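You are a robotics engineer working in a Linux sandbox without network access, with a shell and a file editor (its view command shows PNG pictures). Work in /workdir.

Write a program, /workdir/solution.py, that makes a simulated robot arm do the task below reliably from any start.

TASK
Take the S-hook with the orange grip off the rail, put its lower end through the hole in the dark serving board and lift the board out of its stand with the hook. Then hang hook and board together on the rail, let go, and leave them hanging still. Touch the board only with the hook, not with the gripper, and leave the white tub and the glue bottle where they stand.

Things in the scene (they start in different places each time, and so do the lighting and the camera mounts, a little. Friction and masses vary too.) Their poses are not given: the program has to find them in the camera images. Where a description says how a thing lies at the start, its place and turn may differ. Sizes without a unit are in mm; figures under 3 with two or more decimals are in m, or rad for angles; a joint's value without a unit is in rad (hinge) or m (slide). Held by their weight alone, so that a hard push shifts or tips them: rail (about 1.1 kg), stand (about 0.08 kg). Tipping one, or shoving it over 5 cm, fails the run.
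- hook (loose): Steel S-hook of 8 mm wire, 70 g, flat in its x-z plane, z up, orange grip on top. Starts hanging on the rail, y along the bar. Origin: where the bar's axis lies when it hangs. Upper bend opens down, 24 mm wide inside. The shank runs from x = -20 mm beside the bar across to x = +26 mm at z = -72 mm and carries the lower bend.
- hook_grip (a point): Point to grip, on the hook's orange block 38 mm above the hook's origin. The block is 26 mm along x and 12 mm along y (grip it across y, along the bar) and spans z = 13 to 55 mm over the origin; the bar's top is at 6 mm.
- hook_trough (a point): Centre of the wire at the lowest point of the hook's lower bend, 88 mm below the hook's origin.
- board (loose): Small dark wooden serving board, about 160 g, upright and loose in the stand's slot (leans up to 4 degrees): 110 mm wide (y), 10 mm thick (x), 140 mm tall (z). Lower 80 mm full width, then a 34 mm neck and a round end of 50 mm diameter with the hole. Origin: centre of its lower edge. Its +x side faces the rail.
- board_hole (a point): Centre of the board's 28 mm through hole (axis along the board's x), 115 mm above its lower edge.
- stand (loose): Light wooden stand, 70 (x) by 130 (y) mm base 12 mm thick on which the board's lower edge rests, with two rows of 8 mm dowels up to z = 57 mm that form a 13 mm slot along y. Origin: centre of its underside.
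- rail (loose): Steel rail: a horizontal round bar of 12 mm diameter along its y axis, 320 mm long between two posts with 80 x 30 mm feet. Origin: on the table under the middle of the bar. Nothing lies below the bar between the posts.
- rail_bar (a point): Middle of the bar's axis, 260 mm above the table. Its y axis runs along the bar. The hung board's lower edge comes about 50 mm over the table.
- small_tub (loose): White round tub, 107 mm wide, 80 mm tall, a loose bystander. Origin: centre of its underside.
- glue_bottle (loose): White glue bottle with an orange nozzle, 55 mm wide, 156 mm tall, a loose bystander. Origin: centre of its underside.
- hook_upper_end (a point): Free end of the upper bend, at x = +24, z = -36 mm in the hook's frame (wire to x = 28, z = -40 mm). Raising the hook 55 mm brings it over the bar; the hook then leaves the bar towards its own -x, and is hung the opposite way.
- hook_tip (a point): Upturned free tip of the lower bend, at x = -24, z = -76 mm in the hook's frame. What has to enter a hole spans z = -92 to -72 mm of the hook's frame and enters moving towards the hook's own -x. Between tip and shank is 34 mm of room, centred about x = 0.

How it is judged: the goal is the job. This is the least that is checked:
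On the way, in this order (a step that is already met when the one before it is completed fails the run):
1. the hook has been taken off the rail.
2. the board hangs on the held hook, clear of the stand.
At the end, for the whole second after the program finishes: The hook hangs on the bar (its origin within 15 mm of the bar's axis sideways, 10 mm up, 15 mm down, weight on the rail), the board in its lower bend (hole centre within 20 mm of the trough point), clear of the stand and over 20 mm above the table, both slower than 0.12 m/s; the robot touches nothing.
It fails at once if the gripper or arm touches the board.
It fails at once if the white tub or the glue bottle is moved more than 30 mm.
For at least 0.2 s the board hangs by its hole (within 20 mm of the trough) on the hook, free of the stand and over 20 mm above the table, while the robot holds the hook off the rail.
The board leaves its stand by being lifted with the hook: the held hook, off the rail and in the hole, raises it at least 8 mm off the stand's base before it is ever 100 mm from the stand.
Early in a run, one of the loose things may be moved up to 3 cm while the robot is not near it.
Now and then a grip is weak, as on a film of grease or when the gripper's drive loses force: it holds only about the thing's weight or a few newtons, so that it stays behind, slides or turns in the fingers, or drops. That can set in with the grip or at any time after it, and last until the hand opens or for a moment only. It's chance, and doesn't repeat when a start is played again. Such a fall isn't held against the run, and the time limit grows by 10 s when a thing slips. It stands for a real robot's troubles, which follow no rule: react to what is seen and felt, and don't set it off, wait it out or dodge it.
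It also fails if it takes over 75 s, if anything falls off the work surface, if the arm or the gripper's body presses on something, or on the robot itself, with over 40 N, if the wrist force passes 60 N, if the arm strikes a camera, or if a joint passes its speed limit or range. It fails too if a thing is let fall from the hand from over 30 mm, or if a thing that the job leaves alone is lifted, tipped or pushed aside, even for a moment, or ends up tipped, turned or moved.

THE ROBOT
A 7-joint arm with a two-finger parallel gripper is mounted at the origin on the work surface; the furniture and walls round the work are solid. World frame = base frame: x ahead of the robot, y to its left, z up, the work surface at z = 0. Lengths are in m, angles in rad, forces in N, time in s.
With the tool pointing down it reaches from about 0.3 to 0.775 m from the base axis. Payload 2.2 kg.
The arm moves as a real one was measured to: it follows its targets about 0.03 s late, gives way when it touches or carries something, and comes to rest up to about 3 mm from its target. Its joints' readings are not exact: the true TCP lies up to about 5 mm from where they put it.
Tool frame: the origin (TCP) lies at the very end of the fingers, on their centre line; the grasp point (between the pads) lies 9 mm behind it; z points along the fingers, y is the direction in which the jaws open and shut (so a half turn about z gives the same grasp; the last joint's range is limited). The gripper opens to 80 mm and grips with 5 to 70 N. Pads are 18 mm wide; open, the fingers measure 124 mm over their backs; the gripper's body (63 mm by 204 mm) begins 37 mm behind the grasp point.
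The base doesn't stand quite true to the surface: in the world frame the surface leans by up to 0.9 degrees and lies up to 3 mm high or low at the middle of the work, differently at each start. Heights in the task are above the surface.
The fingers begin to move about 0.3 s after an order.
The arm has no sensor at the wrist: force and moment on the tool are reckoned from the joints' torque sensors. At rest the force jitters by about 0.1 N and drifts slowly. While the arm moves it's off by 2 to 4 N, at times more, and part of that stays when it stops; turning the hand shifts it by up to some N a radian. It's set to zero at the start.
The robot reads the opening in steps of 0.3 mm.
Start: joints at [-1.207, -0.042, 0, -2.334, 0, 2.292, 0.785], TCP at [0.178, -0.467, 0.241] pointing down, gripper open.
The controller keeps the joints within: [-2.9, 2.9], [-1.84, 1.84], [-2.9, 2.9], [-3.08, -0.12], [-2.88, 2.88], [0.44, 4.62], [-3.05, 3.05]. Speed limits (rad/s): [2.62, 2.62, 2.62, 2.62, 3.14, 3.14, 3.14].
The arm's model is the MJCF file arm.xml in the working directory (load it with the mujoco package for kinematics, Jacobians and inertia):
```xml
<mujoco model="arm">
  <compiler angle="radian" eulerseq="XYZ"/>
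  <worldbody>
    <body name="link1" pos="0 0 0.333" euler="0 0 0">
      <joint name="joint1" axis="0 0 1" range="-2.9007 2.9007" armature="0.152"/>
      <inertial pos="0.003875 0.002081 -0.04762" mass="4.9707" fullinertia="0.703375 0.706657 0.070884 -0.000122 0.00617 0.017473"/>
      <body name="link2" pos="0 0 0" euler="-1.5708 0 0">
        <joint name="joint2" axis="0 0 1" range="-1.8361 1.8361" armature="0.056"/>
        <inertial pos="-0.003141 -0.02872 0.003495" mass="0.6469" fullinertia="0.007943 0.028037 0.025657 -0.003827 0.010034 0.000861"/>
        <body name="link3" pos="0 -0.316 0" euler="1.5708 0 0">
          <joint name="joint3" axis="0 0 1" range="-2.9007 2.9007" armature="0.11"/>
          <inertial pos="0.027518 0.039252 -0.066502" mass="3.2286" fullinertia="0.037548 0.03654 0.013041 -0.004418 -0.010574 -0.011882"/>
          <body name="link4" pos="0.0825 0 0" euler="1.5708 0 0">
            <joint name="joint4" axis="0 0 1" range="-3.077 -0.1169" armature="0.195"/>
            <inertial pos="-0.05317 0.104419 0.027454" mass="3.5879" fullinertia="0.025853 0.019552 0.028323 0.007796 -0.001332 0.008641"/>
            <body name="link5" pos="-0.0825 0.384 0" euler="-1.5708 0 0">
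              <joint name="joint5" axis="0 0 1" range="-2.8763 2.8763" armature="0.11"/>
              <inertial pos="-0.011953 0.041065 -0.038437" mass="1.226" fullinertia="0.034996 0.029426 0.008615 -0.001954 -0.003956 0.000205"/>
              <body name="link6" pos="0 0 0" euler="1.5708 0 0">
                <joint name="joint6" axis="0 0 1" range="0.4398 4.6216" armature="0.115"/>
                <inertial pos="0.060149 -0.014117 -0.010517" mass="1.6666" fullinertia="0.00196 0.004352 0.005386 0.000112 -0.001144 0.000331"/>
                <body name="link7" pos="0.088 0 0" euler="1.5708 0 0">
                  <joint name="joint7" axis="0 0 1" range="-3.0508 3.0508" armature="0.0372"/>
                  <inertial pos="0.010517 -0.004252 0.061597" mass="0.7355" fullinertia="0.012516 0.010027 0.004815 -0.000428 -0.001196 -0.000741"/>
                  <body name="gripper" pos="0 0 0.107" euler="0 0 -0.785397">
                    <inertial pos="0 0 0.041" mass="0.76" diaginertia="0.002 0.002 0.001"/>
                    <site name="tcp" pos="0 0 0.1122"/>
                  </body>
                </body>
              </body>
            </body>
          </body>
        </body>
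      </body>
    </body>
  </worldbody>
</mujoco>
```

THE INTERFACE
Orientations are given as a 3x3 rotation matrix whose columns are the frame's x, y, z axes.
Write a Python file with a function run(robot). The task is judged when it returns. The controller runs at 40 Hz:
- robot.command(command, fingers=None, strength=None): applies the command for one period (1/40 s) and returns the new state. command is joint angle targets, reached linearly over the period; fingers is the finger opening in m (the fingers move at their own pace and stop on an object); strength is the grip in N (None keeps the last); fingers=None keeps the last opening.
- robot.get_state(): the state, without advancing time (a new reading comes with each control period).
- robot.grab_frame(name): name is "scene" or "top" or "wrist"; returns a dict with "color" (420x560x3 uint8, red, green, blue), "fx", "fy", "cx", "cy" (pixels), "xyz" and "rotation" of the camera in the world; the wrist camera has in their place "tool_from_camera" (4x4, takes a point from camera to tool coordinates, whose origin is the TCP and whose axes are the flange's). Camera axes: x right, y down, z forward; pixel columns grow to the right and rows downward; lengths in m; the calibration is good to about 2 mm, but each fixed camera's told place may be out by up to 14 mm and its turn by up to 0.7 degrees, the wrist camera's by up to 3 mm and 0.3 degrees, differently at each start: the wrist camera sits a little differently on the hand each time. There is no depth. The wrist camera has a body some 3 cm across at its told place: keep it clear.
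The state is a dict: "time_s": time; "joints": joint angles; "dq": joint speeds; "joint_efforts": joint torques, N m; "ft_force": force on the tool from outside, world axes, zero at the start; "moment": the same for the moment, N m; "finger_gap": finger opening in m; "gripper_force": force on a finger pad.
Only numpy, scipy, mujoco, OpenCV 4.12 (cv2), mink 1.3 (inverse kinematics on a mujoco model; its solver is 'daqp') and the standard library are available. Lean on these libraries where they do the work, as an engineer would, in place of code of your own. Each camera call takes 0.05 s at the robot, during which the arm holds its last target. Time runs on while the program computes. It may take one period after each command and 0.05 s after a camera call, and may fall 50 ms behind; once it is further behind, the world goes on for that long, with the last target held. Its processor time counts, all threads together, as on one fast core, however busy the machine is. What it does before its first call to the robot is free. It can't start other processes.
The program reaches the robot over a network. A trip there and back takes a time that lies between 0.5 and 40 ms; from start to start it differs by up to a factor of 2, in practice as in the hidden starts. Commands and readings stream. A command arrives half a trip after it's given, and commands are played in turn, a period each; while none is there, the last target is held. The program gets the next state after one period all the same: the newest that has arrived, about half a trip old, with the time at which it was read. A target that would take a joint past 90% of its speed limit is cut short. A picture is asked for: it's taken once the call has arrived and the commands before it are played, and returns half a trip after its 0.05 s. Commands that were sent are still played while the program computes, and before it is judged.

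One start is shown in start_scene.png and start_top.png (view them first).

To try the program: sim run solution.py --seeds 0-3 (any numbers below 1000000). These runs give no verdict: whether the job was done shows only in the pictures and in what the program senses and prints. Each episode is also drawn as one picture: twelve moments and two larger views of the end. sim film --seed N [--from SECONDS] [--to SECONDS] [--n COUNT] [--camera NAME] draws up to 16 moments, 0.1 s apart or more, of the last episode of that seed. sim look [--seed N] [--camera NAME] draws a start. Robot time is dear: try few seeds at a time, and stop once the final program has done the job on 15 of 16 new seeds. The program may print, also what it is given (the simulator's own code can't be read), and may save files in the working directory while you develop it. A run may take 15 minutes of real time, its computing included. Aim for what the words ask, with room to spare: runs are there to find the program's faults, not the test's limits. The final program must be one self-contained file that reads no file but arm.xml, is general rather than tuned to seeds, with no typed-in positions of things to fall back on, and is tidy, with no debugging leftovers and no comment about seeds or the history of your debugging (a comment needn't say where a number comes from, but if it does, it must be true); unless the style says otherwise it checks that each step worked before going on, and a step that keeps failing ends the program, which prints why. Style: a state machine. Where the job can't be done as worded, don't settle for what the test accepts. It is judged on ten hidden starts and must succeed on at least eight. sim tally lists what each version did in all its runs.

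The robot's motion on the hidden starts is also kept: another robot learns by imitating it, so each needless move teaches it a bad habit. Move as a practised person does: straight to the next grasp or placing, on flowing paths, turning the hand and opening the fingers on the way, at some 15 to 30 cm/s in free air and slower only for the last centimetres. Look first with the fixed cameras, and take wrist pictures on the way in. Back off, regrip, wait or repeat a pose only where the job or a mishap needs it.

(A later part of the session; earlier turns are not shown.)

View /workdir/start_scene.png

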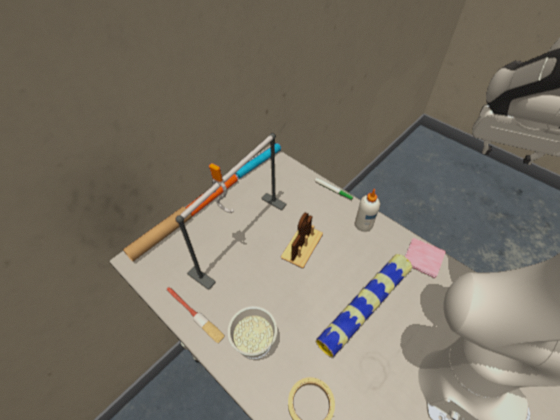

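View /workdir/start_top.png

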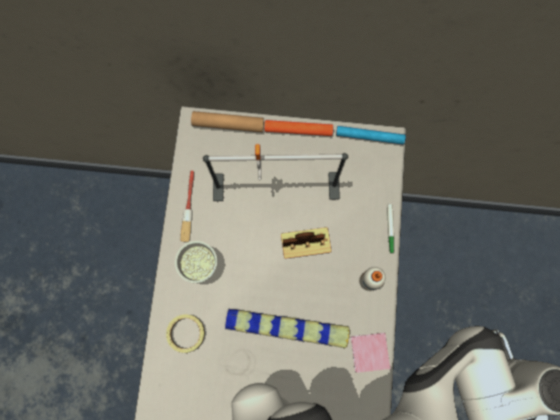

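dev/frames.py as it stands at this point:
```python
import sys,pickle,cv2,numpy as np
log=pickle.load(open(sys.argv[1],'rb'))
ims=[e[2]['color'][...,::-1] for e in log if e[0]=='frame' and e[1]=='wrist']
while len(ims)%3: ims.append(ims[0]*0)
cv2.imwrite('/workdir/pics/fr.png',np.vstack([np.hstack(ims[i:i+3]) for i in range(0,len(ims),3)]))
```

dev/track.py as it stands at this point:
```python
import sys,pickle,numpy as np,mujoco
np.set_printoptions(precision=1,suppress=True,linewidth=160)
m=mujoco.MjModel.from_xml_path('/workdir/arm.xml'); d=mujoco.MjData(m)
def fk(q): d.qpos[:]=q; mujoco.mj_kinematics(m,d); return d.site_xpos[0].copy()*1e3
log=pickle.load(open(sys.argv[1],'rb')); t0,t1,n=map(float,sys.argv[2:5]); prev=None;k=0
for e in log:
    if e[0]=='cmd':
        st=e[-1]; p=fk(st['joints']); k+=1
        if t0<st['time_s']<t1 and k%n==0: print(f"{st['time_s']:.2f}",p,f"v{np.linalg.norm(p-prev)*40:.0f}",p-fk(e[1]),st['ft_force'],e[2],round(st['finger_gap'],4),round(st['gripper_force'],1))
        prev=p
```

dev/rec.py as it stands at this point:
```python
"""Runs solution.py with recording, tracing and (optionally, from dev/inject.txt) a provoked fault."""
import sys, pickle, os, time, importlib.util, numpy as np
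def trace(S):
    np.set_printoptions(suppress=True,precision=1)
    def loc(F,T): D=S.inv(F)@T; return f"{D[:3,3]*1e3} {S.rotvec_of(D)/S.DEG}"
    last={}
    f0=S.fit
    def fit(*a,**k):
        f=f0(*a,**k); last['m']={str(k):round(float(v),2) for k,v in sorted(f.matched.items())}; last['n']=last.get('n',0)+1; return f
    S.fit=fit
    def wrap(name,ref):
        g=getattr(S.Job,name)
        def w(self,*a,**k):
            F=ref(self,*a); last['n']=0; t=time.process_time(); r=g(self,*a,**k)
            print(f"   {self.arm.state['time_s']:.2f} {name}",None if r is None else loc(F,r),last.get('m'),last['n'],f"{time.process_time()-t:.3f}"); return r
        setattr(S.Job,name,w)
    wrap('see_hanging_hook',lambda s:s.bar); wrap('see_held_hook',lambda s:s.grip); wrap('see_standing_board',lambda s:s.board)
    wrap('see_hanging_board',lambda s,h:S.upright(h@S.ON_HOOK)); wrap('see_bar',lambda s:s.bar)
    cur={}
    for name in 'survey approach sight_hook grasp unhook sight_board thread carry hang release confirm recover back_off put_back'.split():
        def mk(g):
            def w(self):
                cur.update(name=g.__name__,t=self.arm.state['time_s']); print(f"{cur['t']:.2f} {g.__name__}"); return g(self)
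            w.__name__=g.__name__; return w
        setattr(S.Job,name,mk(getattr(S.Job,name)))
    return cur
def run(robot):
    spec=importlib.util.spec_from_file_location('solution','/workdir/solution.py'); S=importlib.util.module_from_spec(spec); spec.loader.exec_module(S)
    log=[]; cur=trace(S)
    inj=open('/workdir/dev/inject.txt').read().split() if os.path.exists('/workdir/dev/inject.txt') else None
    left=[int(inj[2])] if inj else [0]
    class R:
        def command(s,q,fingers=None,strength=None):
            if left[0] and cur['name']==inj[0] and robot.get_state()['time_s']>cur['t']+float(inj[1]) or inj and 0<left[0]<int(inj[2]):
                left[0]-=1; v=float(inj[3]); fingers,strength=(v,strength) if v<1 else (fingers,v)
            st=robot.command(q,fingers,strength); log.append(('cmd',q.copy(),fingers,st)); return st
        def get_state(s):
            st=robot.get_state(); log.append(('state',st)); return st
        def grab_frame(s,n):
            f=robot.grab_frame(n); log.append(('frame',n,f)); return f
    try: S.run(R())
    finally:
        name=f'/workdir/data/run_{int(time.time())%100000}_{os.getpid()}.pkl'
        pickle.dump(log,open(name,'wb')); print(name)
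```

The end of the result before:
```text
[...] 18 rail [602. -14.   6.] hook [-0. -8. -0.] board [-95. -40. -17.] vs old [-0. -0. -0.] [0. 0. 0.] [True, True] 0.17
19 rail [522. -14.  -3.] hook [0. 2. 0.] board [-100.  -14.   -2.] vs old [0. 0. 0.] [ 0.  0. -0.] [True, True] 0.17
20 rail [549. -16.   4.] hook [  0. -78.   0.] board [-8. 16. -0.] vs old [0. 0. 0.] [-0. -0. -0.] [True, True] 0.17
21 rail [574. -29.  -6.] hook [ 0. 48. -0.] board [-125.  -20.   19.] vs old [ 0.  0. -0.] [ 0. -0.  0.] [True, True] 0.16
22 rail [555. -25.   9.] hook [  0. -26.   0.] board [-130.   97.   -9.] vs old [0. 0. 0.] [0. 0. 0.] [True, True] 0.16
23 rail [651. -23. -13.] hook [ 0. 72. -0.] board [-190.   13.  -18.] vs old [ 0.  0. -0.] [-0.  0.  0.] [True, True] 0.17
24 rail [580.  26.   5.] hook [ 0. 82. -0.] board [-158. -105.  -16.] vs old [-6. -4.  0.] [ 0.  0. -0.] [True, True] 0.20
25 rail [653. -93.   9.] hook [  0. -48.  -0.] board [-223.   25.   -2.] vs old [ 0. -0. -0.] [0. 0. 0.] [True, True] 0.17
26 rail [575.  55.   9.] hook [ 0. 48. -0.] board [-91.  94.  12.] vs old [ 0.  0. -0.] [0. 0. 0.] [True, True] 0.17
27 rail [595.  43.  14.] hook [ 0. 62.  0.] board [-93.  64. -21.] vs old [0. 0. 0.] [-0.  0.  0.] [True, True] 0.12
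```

```bash
cd /workdir && sed -i "s/S.upright(h@S.ON_HOOK)); wrap('see_bar',lambda s:s.bar)/S.upright(h@S.TROUGH)); wrap('see_bar',lambda s:s.bar); wrap('see_posts',lambda s:s.middle)/" dev/rec.py && sim run dev/rec.py --seeds 32
```

```text
seed 32: ran (19.91 s, 0.54 s of it while the program computed)
  peaks (forces smoothed over 0.04 s; joint_speed as a share of its limit): {'wrist_N': 3.47, 'joint_speed': 0.27}
  printed:
    0.00 survey
    0.00 approach
    3.17 sight_hook
       3.23 see_hanging_hook [ 7.9 -9.9  0.9] [ 0.   2.1 -0. ] {'level': 0.52, 'orange': 1.0, 'steel': 0.42} 2 0.037
       3.23 see_posts [ 8.1 -8.8  4.4] [-0.1 -1.   0.1] {'level': 1.0, 'steel': 1.0} 1 0.027
       3.23 see_standing_board [ -6.3 -13.4   0.6] [-0.2 -0.6 -0.5] {'level': 0.8, 'wood': 0.84} 1 0.024
    3.23 grasp
       4.91 see_held_hook [-0.7  0.1  1.7] [-0.2 -0.3 -0.2] {'level': 0.62, 'orange': 1.0, 'steel': 0.42} 1 0.034
       4.91 see_bar [0. 0. 0.] [ 0.  0. -0.] {'level': 0.06, 'steel': 0.06} 2 0.020
       4.91 see_standing_board [-1.2  0.4 -1. ] [-0.5 -0.2  0. ] {'level': 0.88, 'wood': 0.91} 1 0.039
    4.91 unhook
       5.92 see_held_hook [-0.2  0.  -0.3] [-0.   0.1 -0.1] {'level': 0.8, 'orange': 0.97, 'steel': 0.41} 1 0.032
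    8.02 sight_board
       8.07 see_held_hook [-0.8  0.1 -0.2] [0.1 1.5 0. ] {'level': 0.67, 'orange': 1.0, 'steel': 0.49} 1 0.032
       8.07 see_standing_board [ 0.  -0.8  1.3] [ 0.8  0.  -0.2] {'level': 0.95, 'wood': 0.96} 1 0.032
    8.92 sight_board
       8.97 see_held_hook [ 0.5 -0.  -0.6] [-0.2 -1.8 -0.1] {'level': 0.57, 'orange': 1.0, 'steel': 0.34} 5 0.159
       8.97 see_standing_board [-0.   0.2  0.1] [-0.   0.1 -0.2] {'level': 0.9, 'wood': 0.91} 1 0.036
    8.97 thread
       11.81 see_held_hook [-0.  0. -0.] [ 0.   0.2 -0.1] {'level': 0.87, 'orange': 0.97, 'steel': 0.55} 1 0.032
       11.81 see_hanging_board [-2.8 -0.7 -9. ] [ 1.  -1.1  0.3] {'level': 0.95, 'wood': 0.96} 1 0.024
    11.81 carry
    15.06 hang
       15.12 see_held_hook [ 0.3 -0.1  0.5] [ 0.   0.3 -0. ] {'level': 0.93, 'orange': 0.97, 'steel': 0.48} 1 0.019
       15.12 see_hanging_board [-0.5 -0.9 -9.5] [0.8 0.8 1.4] {'level': 1.0, 'wood': 0.99} 1 0.012
       15.12 see_bar [0. 0. 0.] [ 0.  0. -0.] {'level': 0.31, 'steel': 0.3} 2 0.016
       16.92 see_held_hook [ 0.2 -0.1  0.4] [-0.   0.3  0. ] {'level': 0.93, 'orange': 1.0, 'steel': 0.43} 1 0.035
       16.92 see_bar [0. 0. 0.] [ 0.  0. -0.] {'level': 0.18, 'steel': 0.18} 2 0.022
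    16.92 release
    18.29 confirm
       18.34 see_hanging_hook [ 1.3  0.1 -1.4] [ 0.1 -2.   0.3] {'level': 0.37, 'orange': 1.0, 'steel': 0.34} 2 0.061
       18.34 see_hanging_board [  0.1  -0.9 -10. ] [ 0.9 -1.1  1.2] {'level': 0.98, 'wood': 0.97} 1 0.023
       18.49 see_hanging_hook [ 1.3  0.1 -1.5] [ 0.1 -1.9  0.3] {'level': 0.36, 'orange': 1.0, 'steel': 0.36} 2 0.055
       18.49 see_hanging_board [  0.1  -0.8 -10. ] [ 0.9 -1.   1.2] {'level': 1.0, 'wood': 0.98} 1 0.020
    18.5 s: hook and board hang still on the rail
    /workdir/data/run_18203_2896.pkl
seed 32 drawn, picture: /workdir/pics/film_50_32.png
1 run
```

View /workdir/pics/film_50_32.png

```bash
cd /workdir && python dev/frames.py data/run_18203_2896.pkl; python dev/track.py data/run_18203_2896.pkl 5 17 6
```

View /workdir/pics/fr.png

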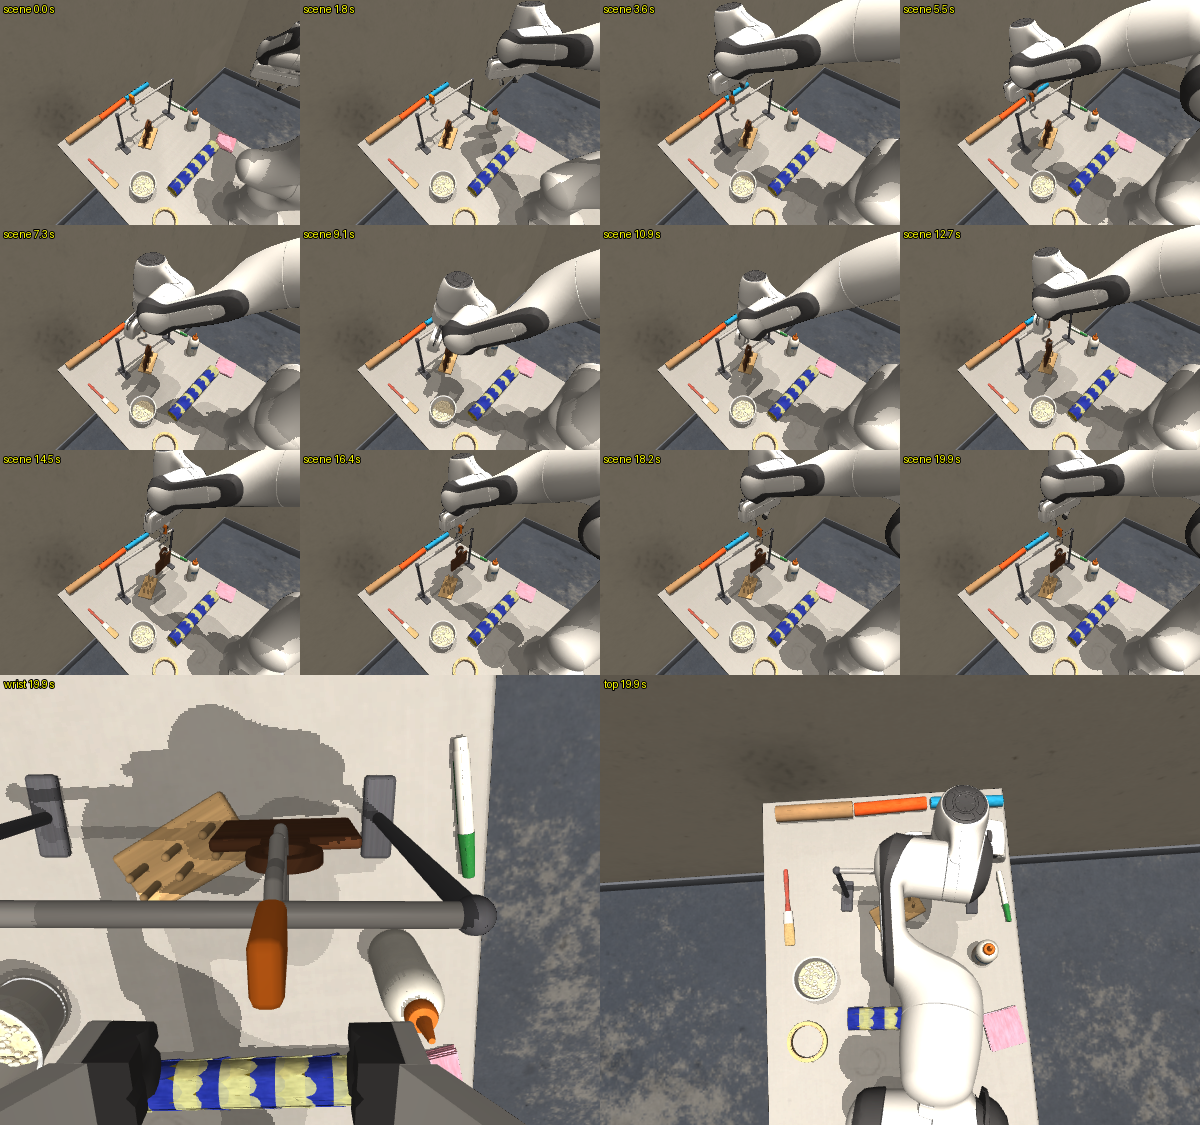

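```text
5.12 [555.3  48.4 290.6] v2 [ 0.  -1.  -0.8] [-0.4 -1.1  0.7] 0.0 0.0117 45.0
5.27 [556.   48.5 292.2] v25 [ 1.1 -0.8 -3.2] [ 0.7 -1.4 -2.6] 0.0 0.0117 45.0
5.42 [555.5  48.5 299.9] v66 [ 1.3 -0.7 -2.8] [ 1.3  0.1 -1.4] 0.0 0.0117 45.0
5.57 [554.2  48.6 308.5] v48 [ 1.5 -0.6 -2.2] [ 1.5 -1.  -2. ] 0.0 0.0117 45.0
5.72 [550.8  49.1 315.3] v57 [ 1.8 -0.4 -3.5] [ 0.7 -0.1 -1.7] 0.0 0.0117 45.0
5.87 [546.2  49.5 323.9] v66 [ 2.2 -0.2 -2.4] [ 0.2 -0.3 -2.4] 0.0 0.0117 45.0
6.07 [541.6  49.8 329.6] v37 [ 2.4 -0.3 -3.9] [ 2.2 -0.4 -1.7] 0.0 0.0117 45.0
6.22 [535.5  50.5 337.9] v83 [ 3.2 -0.1 -2.2] [ 1.7  0.8 -1.6] 0.0 0.0117 45.0
6.37 [526.4  51.4 342.8] v59 [ 2.2  0.1 -0.7] [ 0.8  0.8 -0.9] 0.0 0.0117 45.0
6.52 [518.8  52.  343.7] v48 [ 2.4  0.  -2.1] [-0.2  0.7 -0.5] 0.0 0.0117 45.0
6.67 [511.5  52.4 345.8] v49 [ 1.3  0.3 -0.2] [ 1.5 -1.4 -0.5] 0.0 0.0117 45.0
6.82 [508.6  51.8 343.6] v34 [0.5 0.6 0.7] [2.4 0.6 0.3] 0.0 0.0117 45.0
6.97 [507.1  50.3 337.5] v45 [2.7 1.  0.1] [-0.   0.7 -0.5] 0.0 0.0117 45.0
7.12 [501.3  47.6 330.7] v79 [2.9 1.3 2.3] [ 1.6 -1.  -0.5] 0.0 0.0117 45.0
7.27 [495.6  43.8 319. ] v95 [0.5 1.5 2.4] [-0.2 -0.8  0.4] 0.0 0.0117 45.0
7.42 [496.3  38.9 306. ] v91 [-0.7  1.3  1.3] [-0.3  1.   0.5] 0.0 0.0117 45.0
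7.57 [501.1  33.5 295.9] v80 [-2.2  0.3  2.1] [-0.  -0.1 -1.6] 0.0 0.0117 45.0
7.72 [506.9  30.  285.9] v76 [-1.5  0.1 -0. ] [ 0.4  0.5 -0.3] 0.0 0.0117 45.0
7.87 [509.9  27.4 281.3] v12 [-0.4 -1.4 -1.5] [-0.6  0.5 -1.3] 0.0 0.0117 45.0
8.02 [510.1  28.5 281.2] v3 [-0.3 -0.2 -1. ] [-0.2  0.3  0. ] 0.0 0.0117 45.0
8.27 [510.1  28.5 281.1] v12 [ 0.1 -1.8 -1.2] [-0.6  0.2  0.1] 0.0 0.0117 45.0
8.42 [508.7  35.4 281.4] v83 [ 1.9 -4.9 -3.4] [ 1.3 -1.6 -0.7] 0.0 0.0117 45.0
8.57 [502.8  53.6 285.7] v147 [ 0.9 -3.2 -3.2] [ 0.6  0.3 -1.5] 0.0 0.0117 45.0
8.72 [498.3  68.6 290.5] v69 [-0.2  0.  -1.4] [1.7 0.2 0.2] 0.0 0.0117 45.0
8.87 [497.4  71.1 291. ] v2 [-0.2 -0.2 -1.7] [ 0.3 -0.7 -0.3] 0.0 0.0117 45.0
9.18 [497.4  71.  290.9] v2 [-0.2 -0.7 -1.2] [-0.1 -0.3 -0.3] 0.0 0.0117 45.0
9.33 [496.5  71.1 288.2] v49 [-1.2 -1.   2.5] [ 0.2 -1.   1. ] 0.0 0.0117 45.0
9.48 [496.6  72.1 275.5] v106 [-1.6 -0.2  2.7] [ 0.6  0.3 -0.8] 0.0 0.0117 45.0
9.63 [497.2  71.9 258.9] v104 [-1.4 -0.1  0.9] [ 0.2  1.6 -0.1] 0.0 0.0117 45.0
9.78 [498.9  69.2 247.3] v72 [-2.   1.7  0.4] [2.  1.2 0.4] 0.0 0.0117 45.0
9.93 [502.4  60.  239.7] v97 [-3.2  2.5 -1.1] [-0.8  2.3 -0.7] 0.0 0.0117 45.0
10.08 [509.   47.2 238.5] v89 [-2.1  1.  -1.3] [-0.6  1.  -1. ] 0.0 0.0117 45.0
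10.23 [513.5  36.6 238.6] v75 [-2.   1.6 -0.8] [-0.4  2.3 -0.1] 0.0 0.0117 45.0
10.38 [515.7  26.8 237.6] v54 [-1.6  0.  -1.9] [ 0.2  0.7 -0.8] 0.0 0.0117 45.0
10.53 [515.6  22.7 238.5] v19 [-0.9  0.  -1.2] [ 0.8  0.6 -1.8] 0.0 0.0117 45.0
10.68 [513.8  20.3 238.5] v24 [-1.4  0.7 -1.2] [ 1.   0.6 -1.7] 0.0 0.0117 45.0
10.83 [512.7  16.7 238.4] v22 [-1.   0.2 -1.7] [ 0.4 -0.1 -0.8] 0.0 0.0117 45.0
10.98 [510.7  13.8 239.9] v28 [ 0.3  0.5 -2.3] [ 1.   0.8 -1.2] 0.0 0.0117 45.0
11.13 [507.3  10.5 242.3] v46 [ 2.6  0.3 -3.2] [ 1.1  0.4 -1.6] 0.0 0.0117 45.0
11.28 [500.8   7.9 248.1] v66 [ 1.8  0.1 -2.5] [ 0.5  1.4 -0.9] 0.0 0.0117 45.0
11.43 [497.7   7.3 255. ] v43 [-0.7 -0.2 -2.9] [-0.2  0.3 -3.5] 0.0 0.0117 45.0
11.58 [498.3   7.3 259.1] v29 [-0.1  0.  -4.2] [ 2.   0.4 -4.3] 0.0 0.0117 45.0
11.73 [498.    7.  262.9] v20 [-0.1 -0.1 -2.9] [ 0.5  0.1 -3.1] 0.0 0.0117 45.0
11.93 [497.5   6.9 263.4] v3 [-1.  -0.3 -3.1] [ 1.1 -0.5 -3.9] 0.0 0.0117 45.0
12.08 [498.    7.2 265.9] v35 [-2.9 -1.2 -3.6] [-0.5 -0.2 -3.4] 0.0 0.0117 45.0
12.23 [501.9  10.2 270.6] v45 [-2.8  0.1 -3.4] [-0.1 -0.8 -3.9] 0.0 0.0117 45.0
12.38 [506.5  11.4 276. ] v57 [-1.1  0.1 -5.2] [ 0.7  0.4 -3.5] 0.0 0.0117 45.0
12.53 [508.4  11.9 286.6] v78 [ 1.4  0.3 -5.6] [ 1.7  0.1 -4.7] 0.0 0.0117 45.0
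12.68 [505.8  11.5 299.4] v92 [-0.  -0.2 -5.7] [ 0.7  1.1 -4.2] 0.0 0.0117 45.0
12.83 [505.1  11.8 313.4] v94 [-0.1 -0.1 -5.8] [ 2.   0.1 -3. ] 0.0 0.0117 45.0
12.98 [505.   11.7 327.8] v98 [ 0.4 -0.3 -5.7] [ 1.3  1.5 -3.7] 0.0 0.0117 45.0
13.13 [504.1  11.6 340.2] v63 [ 0.1 -0.5 -3.3] [ 1.5  0.4 -3. ] 0.0 0.0117 45.0
13.28 [503.9  11.6 344.8] v12 [ 0.1 -0.7 -2.9] [ 0.6  0.7 -4.1] 0.0 0.0117 45.0
13.43 [503.9  11.6 345.2] v0 [ 0.1 -0.7 -3.3] [ 0.9  1.1 -4.1] 0.0 0.0117 45.0
13.58 [504.   11.1 345.4] v13 [ 0.3  0.5 -3.6] [ 0.1  2.1 -4.8] 0.0 0.0117 45.0
13.73 [503.6   5.9 346.1] v50 [ 0.4  1.2 -3.4] [ 1.5  0.6 -3. ] 0.0 0.0117 45.0
13.88 [503.   -3.9 346.6] v79 [ 0.5  1.9 -3.3] [ 0.4  0.3 -2.9] 0.0 0.0117 45.0
14.03 [502.  -18.8 346.8] v116 [ 0.4  2.7 -3.4] [ 1.1  1.9 -3.6] 0.0 0.0117 45.0
14.18 [500.4 -38.7 347. ] v142 [ 0.1  2.7 -3.4] [ 0.5  2.1 -2.2] 0.0 0.0117 45.0
14.33 [498.1 -60.1 348. ] v139 [-0.9  1.9 -2.6] [ 0.2  0.6 -1.8] 0.0 0.0117 45.0
14.48 [496.8 -78.  348.2] v106 [-1.2  1.1 -2.5] [ 0.9  1.2 -2. ] 0.0 0.0117 45.0
14.63 [496.6 -90.6 347.8] v67 [-1.   0.1 -2.9] [ 0.8 -0.7 -2.5] 0.0 0.0117 45.0
14.78 [496.5 -97.6 348. ] v36 [-0.9 -0.  -2.6] [ 1.8  0.3 -3.5] 0.0 0.0117 45.0
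14.93 [ 496.4 -101.1  347.9] v14 [-1.  -0.5 -2.6] [ 0.7  0.9 -3. ] 0.0 0.0117 45.0
15.14 [ 496.5 -101.7  347.9] v2 [-0.9 -0.3 -2.6] [ 1.2  1.2 -2.7] 0.0 0.0117 45.0
15.29 [ 497.3 -102.   347.8] v14 [-2.1 -0.  -2.3] [ 0.6  0.8 -2.7] 0.0 0.0117 45.0
15.44 [ 501.7 -102.9  346.7] v43 [-3.2 -0.1 -2.1] [-0.1  0.  -2.6] 0.0 0.0117 45.0
15.59 [ 509.6 -103.9  344.6] v63 [-3.4 -0.2 -1.9] [ 0.3  0.7 -4.2] 0.0 0.0117 45.0
15.74 [ 518.1 -105.   340.9] v60 [-2.8 -0.4 -1.6] [ 0.8 -0.9 -2.9] 0.0 0.0117 45.0
15.89 [ 524.6 -105.8  335.2] v59 [-2.5 -0.7 -1.2] [ 0.6  0.1 -1.7] 0.0 0.0117 45.0
16.04 [ 529.5 -106.2  327.7] v60 [-2.6 -0.7 -1.3] [ 0.3 -0.1 -2.7] 0.0 0.0117 45.0
16.19 [ 534.5 -106.5  320.5] v58 [-2.7 -0.5 -1.3] [ 0.6  0.2 -2.7] 0.0 0.0117 45.0
16.34 [ 538.8 -107.   312.7] v61 [-1.9 -0.7 -0.9] [ 0.6  0.6 -3. ] 0.0 0.0117 45.0
16.49 [ 540.9 -107.3  304.3] v58 [-0.4 -0.8 -0.5] [ 0.9 -0.4 -1.1] 0.0 0.0117 45.0
16.64 [ 540.1 -107.1  296.6] v40 [-1.1 -0.7 -1.7] [ 1.7  0.2 -2.4] 0.0 0.0117 45.0
16.79 [ 540.3 -107.1  293.4] v11 [-1.1 -0.6 -2. ] [ 1.1 -1.  -2.3] 0.0 0.0117 45.0
16.99 [ 540.5 -107.1  292.9] v0 [-0.9 -0.6 -1.9] [ 1.2 -0.7 -1.5] 0.046 0.0117 45.0
```

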